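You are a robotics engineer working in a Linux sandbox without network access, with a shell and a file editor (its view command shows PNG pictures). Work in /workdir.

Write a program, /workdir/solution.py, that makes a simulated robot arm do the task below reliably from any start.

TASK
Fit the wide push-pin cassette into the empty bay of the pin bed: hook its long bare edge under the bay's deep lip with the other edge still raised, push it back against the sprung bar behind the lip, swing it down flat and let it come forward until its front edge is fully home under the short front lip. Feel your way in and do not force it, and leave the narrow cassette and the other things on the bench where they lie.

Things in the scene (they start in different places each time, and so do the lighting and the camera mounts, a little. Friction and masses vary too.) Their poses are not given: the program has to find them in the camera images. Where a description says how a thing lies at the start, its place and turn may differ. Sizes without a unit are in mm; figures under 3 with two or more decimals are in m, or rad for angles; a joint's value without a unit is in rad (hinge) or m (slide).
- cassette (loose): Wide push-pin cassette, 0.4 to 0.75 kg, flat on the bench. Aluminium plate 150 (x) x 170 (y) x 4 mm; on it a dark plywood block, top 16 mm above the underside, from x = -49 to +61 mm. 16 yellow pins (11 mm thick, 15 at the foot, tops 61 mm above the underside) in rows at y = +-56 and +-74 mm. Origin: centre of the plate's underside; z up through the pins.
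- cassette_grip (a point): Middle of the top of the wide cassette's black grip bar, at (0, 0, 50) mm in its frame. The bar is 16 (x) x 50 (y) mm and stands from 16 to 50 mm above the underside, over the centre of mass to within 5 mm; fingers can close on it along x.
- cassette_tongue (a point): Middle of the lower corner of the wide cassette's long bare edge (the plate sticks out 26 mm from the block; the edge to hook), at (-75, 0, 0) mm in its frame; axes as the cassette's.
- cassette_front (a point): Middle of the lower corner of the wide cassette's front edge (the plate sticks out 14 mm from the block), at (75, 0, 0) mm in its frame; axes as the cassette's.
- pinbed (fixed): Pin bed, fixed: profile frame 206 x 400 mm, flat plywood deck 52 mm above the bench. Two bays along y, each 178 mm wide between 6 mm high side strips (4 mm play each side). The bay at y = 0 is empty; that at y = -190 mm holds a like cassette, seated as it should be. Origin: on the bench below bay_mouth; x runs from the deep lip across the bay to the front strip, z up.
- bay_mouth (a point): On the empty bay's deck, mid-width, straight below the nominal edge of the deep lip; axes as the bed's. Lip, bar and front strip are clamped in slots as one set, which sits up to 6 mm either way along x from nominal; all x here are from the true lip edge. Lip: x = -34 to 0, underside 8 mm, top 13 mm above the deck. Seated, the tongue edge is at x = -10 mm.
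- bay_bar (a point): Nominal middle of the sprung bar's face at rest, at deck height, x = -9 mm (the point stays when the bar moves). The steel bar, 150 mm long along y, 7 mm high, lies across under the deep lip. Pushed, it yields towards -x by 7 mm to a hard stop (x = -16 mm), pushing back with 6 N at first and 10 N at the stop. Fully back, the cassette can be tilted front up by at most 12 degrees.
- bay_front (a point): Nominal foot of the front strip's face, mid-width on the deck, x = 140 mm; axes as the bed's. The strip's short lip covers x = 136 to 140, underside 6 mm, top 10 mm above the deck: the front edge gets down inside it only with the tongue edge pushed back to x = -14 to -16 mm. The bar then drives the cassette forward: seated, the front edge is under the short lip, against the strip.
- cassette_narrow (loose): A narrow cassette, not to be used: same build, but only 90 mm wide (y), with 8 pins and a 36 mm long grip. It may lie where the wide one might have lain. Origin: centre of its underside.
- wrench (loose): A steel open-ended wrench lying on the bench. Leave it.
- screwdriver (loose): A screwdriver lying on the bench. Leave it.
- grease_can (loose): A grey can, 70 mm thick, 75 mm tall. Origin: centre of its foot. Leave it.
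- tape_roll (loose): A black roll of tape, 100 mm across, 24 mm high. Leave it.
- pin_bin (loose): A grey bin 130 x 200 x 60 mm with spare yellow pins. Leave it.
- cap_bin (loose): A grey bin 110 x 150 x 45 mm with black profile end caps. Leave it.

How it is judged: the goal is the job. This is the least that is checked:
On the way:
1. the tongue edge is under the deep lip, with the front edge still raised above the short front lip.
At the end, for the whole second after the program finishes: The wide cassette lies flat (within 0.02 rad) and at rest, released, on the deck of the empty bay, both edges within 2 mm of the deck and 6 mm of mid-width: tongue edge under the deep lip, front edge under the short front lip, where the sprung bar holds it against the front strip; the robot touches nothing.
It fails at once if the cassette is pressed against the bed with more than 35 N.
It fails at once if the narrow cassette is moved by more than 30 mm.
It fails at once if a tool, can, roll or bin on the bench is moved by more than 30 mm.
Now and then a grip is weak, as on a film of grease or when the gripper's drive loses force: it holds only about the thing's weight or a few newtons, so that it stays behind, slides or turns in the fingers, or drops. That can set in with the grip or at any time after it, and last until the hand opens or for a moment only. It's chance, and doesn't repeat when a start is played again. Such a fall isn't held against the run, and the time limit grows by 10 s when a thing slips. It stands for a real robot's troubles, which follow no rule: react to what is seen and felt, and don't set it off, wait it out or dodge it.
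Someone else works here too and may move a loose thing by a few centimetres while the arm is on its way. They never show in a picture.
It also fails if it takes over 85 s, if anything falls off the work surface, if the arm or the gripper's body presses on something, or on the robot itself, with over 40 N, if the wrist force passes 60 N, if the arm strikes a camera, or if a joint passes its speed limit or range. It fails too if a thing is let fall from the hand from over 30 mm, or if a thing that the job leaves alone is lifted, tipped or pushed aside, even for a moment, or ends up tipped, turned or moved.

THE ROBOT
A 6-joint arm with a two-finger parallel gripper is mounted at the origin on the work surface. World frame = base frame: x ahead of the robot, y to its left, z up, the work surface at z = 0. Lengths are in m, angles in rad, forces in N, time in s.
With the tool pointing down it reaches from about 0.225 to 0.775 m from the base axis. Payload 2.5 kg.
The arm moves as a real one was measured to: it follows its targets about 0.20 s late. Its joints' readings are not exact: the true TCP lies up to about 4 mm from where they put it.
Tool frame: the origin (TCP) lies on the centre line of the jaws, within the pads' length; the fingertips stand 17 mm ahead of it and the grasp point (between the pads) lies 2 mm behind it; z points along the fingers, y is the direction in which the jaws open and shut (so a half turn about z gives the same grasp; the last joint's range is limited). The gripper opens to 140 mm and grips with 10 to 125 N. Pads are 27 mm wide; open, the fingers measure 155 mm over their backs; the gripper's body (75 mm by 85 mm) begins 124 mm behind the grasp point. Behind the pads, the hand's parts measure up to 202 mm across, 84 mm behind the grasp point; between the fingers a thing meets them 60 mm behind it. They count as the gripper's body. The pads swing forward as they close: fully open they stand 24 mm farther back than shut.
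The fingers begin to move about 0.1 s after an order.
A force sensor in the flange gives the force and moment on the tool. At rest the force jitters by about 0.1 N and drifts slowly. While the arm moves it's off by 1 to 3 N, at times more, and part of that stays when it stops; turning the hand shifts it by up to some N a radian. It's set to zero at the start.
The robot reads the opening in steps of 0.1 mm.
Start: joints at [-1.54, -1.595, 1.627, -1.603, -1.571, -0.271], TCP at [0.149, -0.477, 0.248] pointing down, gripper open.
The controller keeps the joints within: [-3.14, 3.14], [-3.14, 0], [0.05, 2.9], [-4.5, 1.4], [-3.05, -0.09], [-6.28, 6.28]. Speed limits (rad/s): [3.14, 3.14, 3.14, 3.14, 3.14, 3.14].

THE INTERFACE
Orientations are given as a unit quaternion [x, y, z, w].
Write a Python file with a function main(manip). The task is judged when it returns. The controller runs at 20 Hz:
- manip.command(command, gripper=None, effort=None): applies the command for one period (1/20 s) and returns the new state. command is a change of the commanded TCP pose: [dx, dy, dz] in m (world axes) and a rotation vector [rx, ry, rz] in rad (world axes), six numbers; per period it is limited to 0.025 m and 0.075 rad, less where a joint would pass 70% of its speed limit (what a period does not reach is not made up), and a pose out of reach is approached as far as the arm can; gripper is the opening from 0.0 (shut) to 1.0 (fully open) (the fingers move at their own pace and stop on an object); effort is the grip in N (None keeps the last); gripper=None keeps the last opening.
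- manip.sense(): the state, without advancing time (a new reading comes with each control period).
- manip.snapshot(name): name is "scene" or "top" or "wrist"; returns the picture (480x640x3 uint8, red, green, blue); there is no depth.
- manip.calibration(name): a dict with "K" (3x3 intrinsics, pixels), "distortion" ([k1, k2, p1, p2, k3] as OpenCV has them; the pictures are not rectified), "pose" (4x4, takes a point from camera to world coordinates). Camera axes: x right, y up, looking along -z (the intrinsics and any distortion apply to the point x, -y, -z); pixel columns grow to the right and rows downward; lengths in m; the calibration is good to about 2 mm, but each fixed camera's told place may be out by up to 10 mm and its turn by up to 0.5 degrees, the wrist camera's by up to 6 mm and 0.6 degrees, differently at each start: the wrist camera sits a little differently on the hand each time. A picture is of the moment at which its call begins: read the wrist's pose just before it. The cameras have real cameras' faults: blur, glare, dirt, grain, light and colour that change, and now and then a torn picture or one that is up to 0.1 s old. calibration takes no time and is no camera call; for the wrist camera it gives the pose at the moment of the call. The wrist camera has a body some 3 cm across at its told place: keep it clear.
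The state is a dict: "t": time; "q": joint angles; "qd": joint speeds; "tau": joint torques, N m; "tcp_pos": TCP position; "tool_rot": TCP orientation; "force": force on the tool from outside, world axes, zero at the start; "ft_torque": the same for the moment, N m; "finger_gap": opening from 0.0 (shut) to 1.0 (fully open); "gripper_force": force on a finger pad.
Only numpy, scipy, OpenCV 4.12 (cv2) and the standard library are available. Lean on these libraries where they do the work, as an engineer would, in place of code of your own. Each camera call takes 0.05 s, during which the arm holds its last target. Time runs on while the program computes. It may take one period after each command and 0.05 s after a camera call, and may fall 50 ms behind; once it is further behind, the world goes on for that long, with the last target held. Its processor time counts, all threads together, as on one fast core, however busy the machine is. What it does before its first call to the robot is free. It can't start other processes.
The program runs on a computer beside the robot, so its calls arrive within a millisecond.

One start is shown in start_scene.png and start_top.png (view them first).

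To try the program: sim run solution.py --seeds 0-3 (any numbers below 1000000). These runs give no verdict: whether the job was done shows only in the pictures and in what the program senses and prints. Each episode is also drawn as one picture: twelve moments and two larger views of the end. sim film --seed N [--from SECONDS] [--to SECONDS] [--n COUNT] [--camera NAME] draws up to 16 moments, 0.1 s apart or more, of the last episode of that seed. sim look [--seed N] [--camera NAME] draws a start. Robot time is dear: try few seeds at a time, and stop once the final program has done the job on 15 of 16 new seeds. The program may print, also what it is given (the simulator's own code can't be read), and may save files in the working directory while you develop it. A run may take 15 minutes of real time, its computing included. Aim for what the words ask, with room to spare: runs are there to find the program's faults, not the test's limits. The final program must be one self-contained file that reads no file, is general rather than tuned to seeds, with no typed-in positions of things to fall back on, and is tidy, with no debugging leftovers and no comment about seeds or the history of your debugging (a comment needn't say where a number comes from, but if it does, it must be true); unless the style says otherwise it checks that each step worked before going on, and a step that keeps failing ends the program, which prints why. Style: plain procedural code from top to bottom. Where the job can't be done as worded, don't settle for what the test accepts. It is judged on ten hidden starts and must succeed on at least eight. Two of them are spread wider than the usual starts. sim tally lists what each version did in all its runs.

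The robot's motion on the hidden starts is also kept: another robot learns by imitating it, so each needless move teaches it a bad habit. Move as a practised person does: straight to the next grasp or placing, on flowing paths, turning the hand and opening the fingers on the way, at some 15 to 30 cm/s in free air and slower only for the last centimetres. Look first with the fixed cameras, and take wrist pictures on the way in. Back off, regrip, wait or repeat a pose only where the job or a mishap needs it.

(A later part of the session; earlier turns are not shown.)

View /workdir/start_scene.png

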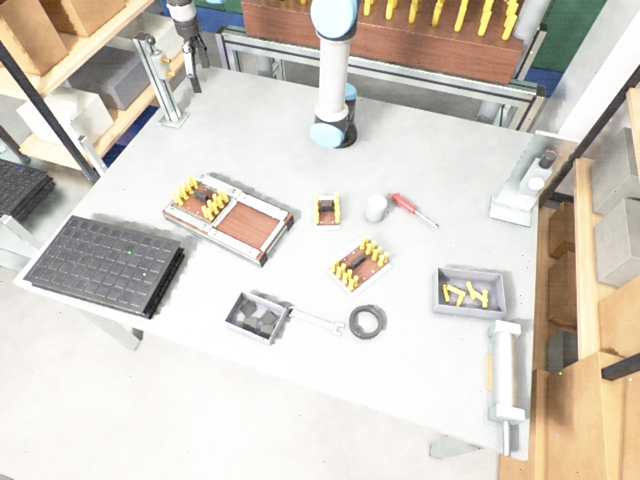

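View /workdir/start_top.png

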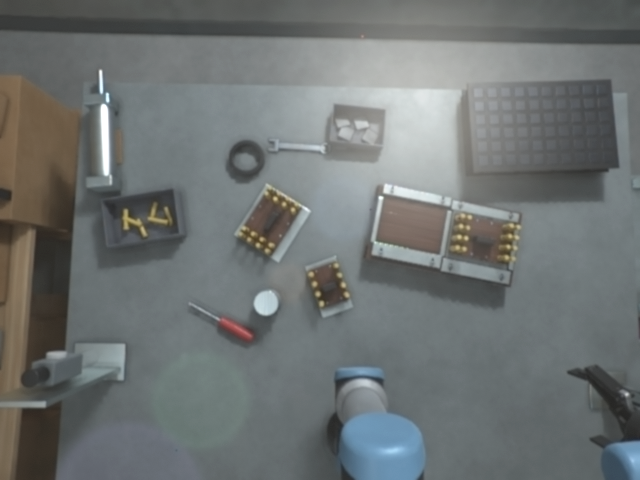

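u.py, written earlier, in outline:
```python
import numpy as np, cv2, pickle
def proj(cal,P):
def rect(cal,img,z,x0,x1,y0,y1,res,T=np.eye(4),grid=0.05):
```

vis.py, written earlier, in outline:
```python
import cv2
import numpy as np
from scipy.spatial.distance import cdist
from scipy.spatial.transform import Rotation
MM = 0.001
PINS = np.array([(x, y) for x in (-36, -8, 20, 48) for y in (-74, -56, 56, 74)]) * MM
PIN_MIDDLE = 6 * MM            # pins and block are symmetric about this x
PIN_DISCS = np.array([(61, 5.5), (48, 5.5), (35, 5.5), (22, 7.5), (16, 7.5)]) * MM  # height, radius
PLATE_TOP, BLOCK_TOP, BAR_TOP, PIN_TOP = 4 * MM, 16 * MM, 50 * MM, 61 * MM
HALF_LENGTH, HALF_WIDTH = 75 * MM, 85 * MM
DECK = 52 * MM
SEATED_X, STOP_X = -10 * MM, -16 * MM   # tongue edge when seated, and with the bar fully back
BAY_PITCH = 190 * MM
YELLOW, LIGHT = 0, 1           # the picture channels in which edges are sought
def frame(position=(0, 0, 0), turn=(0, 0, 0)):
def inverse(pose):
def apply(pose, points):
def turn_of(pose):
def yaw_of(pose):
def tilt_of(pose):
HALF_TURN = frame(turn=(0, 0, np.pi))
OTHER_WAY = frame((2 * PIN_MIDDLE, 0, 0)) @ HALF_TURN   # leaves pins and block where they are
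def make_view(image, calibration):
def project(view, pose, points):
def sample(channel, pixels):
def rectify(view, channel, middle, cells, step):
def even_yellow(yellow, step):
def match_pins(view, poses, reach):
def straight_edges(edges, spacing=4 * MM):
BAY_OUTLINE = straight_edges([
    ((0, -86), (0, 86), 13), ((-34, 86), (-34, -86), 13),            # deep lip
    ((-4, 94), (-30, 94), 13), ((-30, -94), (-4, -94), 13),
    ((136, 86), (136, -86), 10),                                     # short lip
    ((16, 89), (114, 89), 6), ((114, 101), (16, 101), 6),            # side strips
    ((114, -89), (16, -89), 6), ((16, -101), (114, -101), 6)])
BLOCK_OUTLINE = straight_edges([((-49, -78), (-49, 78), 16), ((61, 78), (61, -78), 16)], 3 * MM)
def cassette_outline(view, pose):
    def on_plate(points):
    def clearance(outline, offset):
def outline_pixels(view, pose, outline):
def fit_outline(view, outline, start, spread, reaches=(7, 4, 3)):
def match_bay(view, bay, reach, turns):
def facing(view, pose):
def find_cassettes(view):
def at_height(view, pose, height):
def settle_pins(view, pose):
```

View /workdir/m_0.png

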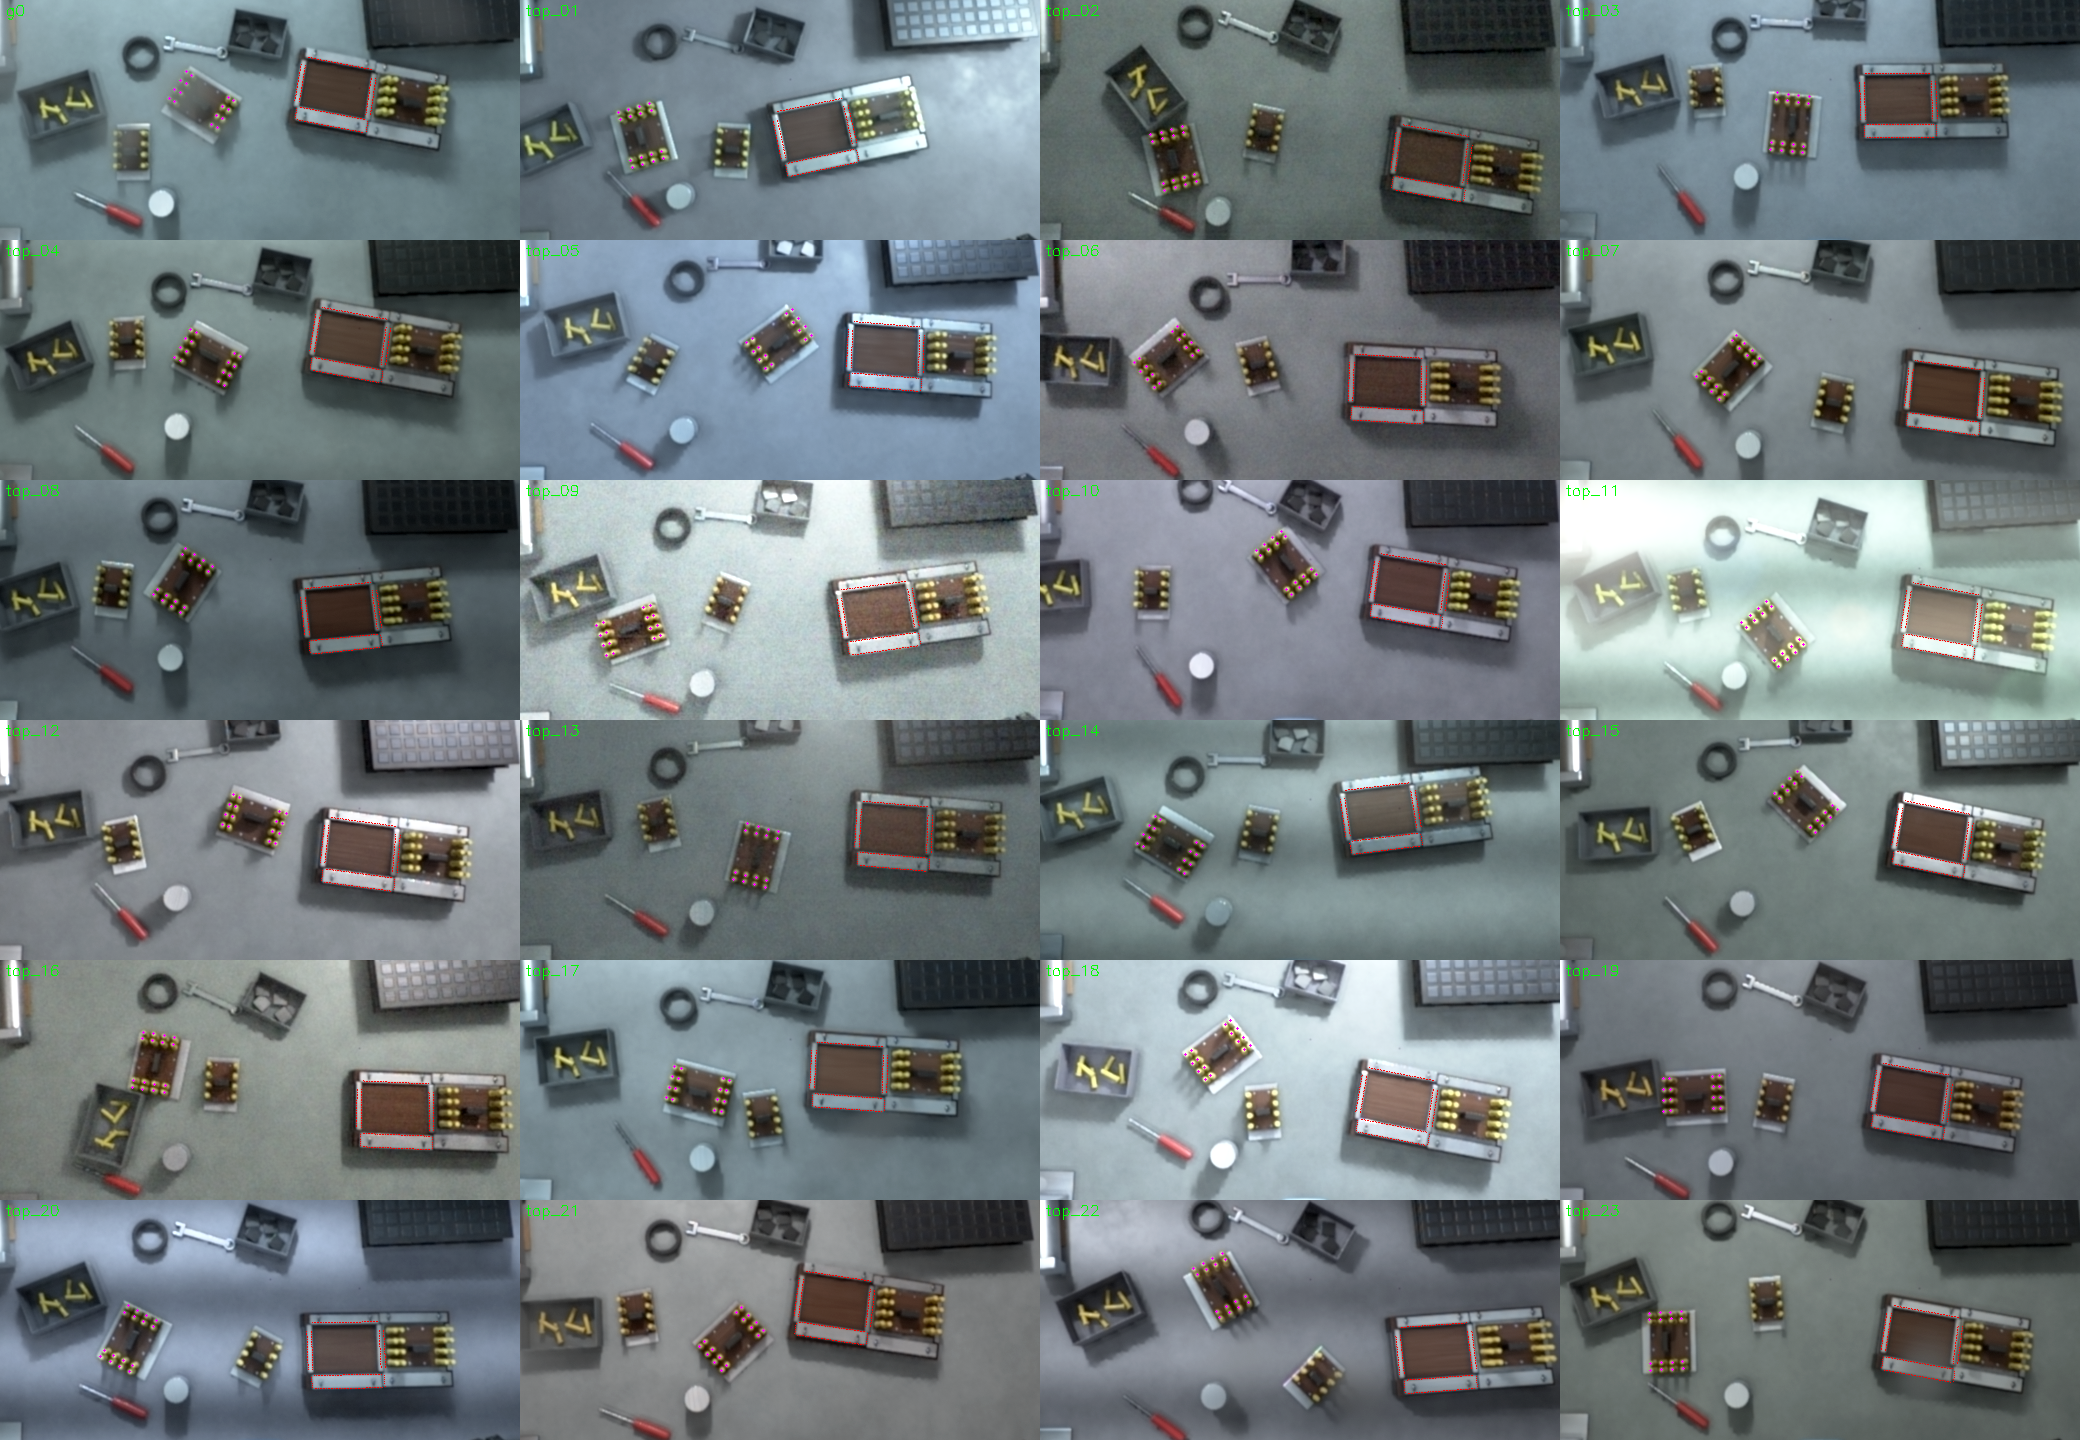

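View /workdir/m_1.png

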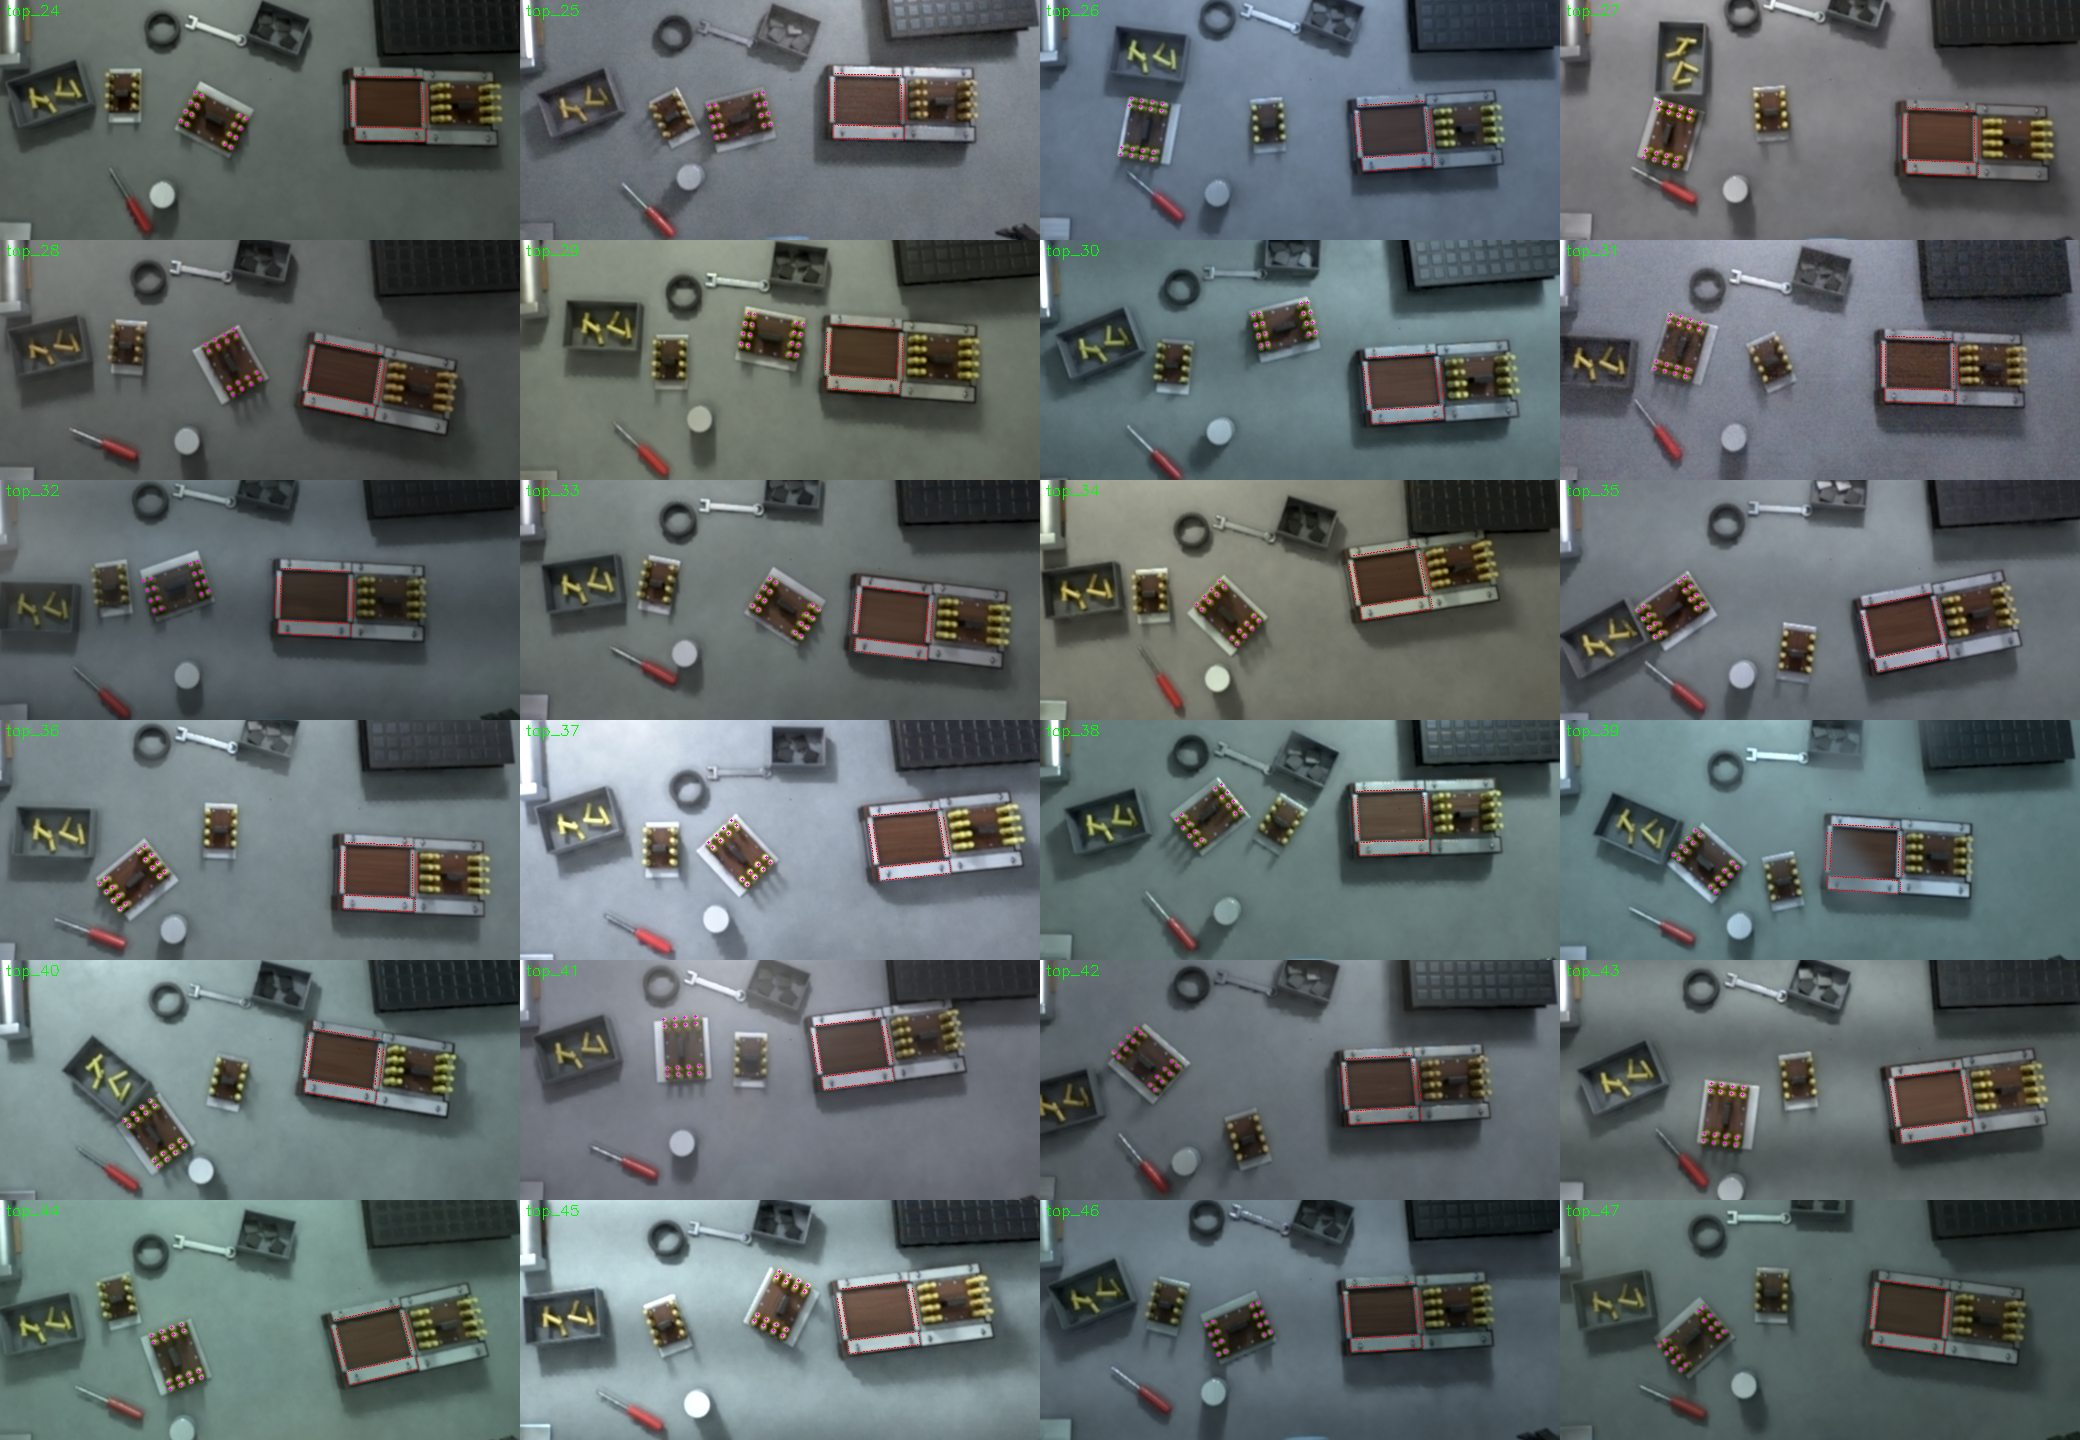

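```bash
cd /workdir; cat >> vis.py <<'E'


def hide(view, pose, corners, margin=5):
    """Mark as not clear what a convex body covers in the picture."""
    hull = cv2.convexHull(np.int32(project(view, pose, corners)[0]))
    cv2.fillConvexPoly(view["clear"], hull, 0)
    cv2.polylines(view["clear"], [hull], True, 0, margin)


def box(xs, ys, zs):
    return np.array([(x, y, z) for x in xs for y in ys for z in zs]) * MM


def hide_hand(view, tool, gap):
    pad = gap / MM / 2
    for side in (-1, 1):
        hide(view, tool, box((-16, 17), (side * (pad - 2), side * (pad + 11)), (19, -55)))
        hide(view, tool, np.vstack([box((-22, 22), (side * (pad - 2), side * (pad + 34)), (-48,)),
                                    box((-22, 22), (side * 6, side * 66), (-118,))]))
    hide(view, tool, box((-30, 30), (-40, 40), (-118,)))


def hide_cassette(view, pose):
    hide(view, pose, box((-75, 75), (-85, 85), (0, 4)), 2)
    hide(view, pose, box((-49, 61), (-82, 82), (4, 61)), 2)
E
cat > t2.py <<'E'
from u import *; import vis as V, time
from scipy.spatial.transform import Rotation as Ro
log,pics=pickle.load(open('d/ex1.pkl','rb'))
def draw(v,im):
    o=cv2.resize(im[...,::-1],None,fx=2,fy=2,interpolation=cv2.INTER_CUBIC)
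    m=cv2.resize(v['clear'],None,fx=2,fy=2)<.5;o[m]=o[m]*.7+np.array([60,0,0])
    return o
def dots(o,v):
    px,n,e,seen,ag,u=v['dbg']
    for p,s,a in zip(px,seen,ag):
        if s: cv2.circle(o,tuple(np.int32((p*2+.5)*4)),5,(0,160,0) if a else (0,0,255),-1,cv2.LINE_AA,2)
def show(T): return np.r_[T[:3,3]*1e3,np.degrees(Ro.from_matrix(T[:3,:3]).as_euler('xyz'))].round(2)
out=[]
C=V.frame((.57,.14,0),(0,0,np.radians(-32)));B=V.frame((.545,-.183,.052),(0,0,np.radians(-11)))
held=None
for tag,s,cal,im in pics:
    t=time.process_time()
    tool=V.frame(s['tcp_pos'],Ro.from_quat(s['tool_rot']).as_rotvec())
    v=V.make_view(im,cal);V.hide_hand(v,tool,s['finger_gap']*.14);t1=time.process_time()-t;o=None
    if not tag.startswith('bed'):
        if held is None: sc,c=V.match_pins(v,[C@V.frame(turn=(0,0,a)) for a in (-.1,0,.1)],.06)[0]
        else: c=tool@held;sc=0
        t2=time.process_time()-t
        c1,seen,ag=V.fit_outline(v,V.cassette_outline(v,c),c,(.01,.01,.01,.002,.002,.1))
        t3=time.process_time()-t
        o=draw(v,im);dots(o,v)
        print(tag,'%.2f'%sc,show(c1 if held is None else V.inverse(tool)@c1),seen.sum(),ag.sum(),v['dbg'][5][6:],'%.3f'%V.facing(v,c1),np.round([t1,t2,t3],3))
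        c2,seen,ag=V.fit_outline(v,V.cassette_outline(v,c1),c1,(.01,.01,.01,.2,.2,.1))
        print('      6dof',show(c2 if held is None else V.inverse(tool)@c2),ag.sum())
        if tag=='closed': held=V.inverse(tool)@c1;print('held',show(held))
        if held is not None: V.hide_cassette(v,c1)
    if tag.startswith(('bed','hover','quarter')):
        t=time.process_time()
        sc,b=V.match_bay(v,B,.024,(0,))
        b,seen,ag=V.fit_outline(v,V.BAY_OUTLINE,b,(.01,.01,.004,.002,.002,.05))
        print(tag,'BAY %.2f'%sc,show(b),seen.sum(),ag.sum(),v['dbg'][5][7:],round(time.process_time()-t,3))
        if o is None:o=draw(v,im)
        dots(o,v)
    out.append(o[150:900,300:1000])
cv2.imwrite('m.png',np.vstack([np.hstack([out[i] for i in (1,2,5)]),np.hstack([out[i] for i in (6,9,11)])]))
E
OMP_NUM_THREADS=1 python3 t2.py
```

View /workdir/m.png

```text
bed_high BAY 0.71 [ 528.51 -192.28   48.62   -0.      0.03  -10.72] 176 166 [1.5396] 0.018
bed_low BAY 0.53 [ 528.02 -192.27   49.24    0.01    0.04  -10.82] 126 123 [1.9169] 0.017
c22 0.87 [563.42 150.07  -2.35  -0.03   0.02 -31.78] 275 262 [0.4068 0.6771] 0.160 [0.008 0.014 0.021]
      6dof [563.21 149.87  -2.32  -0.55   0.15 -31.78] 258
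c14 0.84 [562.53 150.26  -0.32   0.     0.02 -31.85] 201 194 [0.5824 1.3099] 0.158 [0.007 0.012 0.018]
      6dof [562.5  150.33  -0.24   0.06   0.18 -31.85] 195
c08 0.83 [561.61 150.71   0.17   0.04   0.03 -31.51] 157 145 [0.2864 1.8311] 0.125 [0.007 0.011 0.017]
      6dof [561.65 150.9    0.19   0.32   0.22 -31.5 ] 140
c04 0.70 [561.19 150.99  -2.38   0.04   0.02 -31.55] 150 130 [0.2714 1.2922] 0.130 [0.009 0.013 0.02 ]
      6dof [561.2  151.2   -1.45   0.34   0.27 -31.54] 138
closed 0.61 [561.17 151.24  -2.4    0.04   0.04 -32.49] 153 139 [0.4109 1.3386] 0.065 [0.007 0.012 0.018]
      6dof [561.25 151.48  -1.71   0.35   0.23 -32.51] 140
held [  -3.15    1.21   42.87 -179.99   -0.1   -90.91]
lifted 0.00 [  -3.03    1.05   41.87 -180.     -0.1   -90.71] 159 145 [0.3027 1.2151] 0.117 [0.008 0.008 0.014]
      6dof [ -2.99   1.04  42.05 179.94  -0.04 -90.72] 144
hover 0.00 [ -3.02   1.08  41.47 179.98  -0.09 -90.73] 158 144 [0.8553 1.8775] 0.108 [0.008 0.008 0.014]
      6dof [ -2.85   1.06  41.72 179.73   0.05 -90.77] 140
hover BAY 0.51 [ 528.9  -192.06   50.74    0.02    0.    -10.83] 96 96 [2.283] 0.016
hover_tilt 0.00 [ -3.01   0.99  41.6  179.97  -0.08 -90.64] 158 146 [0.8741 1.8013] 0.088 [0.008 0.008 0.014]
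      6dof [ -2.78   0.96  42.01 179.64   0.08 -90.69] 143
hover_tilt BAY 0.50 [ 529.53 -192.21   53.32    0.03    0.01  -10.92] 98 97 [2.3573] 0.016
quarter 0.00 [ -2.76   1.15  41.4  180.    -0.07 -90.73] 159 142 [0.6957 1.2789] 0.043 [0.008 0.008 0.014]
      6dof [ -2.58   1.08  41.85 179.71   0.19 -90.78] 141
quarter BAY 0.05 [ 533.92 -198.07   52.05   -0.      0.    -10.37] 14 14 [0.0106] 0.016
hover_flip 0.00 [  -3.      0.72   42.21 -180.     -0.01  -90.3 ] 159 135 [0.5391 0.5132] 0.047 [0.008 0.008 0.014]
      6dof [  -2.97    0.6    41.46 -179.93    0.77  -90.41] 141
hover_flip BAY 0.34 [ 529.28 -201.76   55.03   -0.01    0.    -10.82] 84 84 [1.6131] 0.016
```

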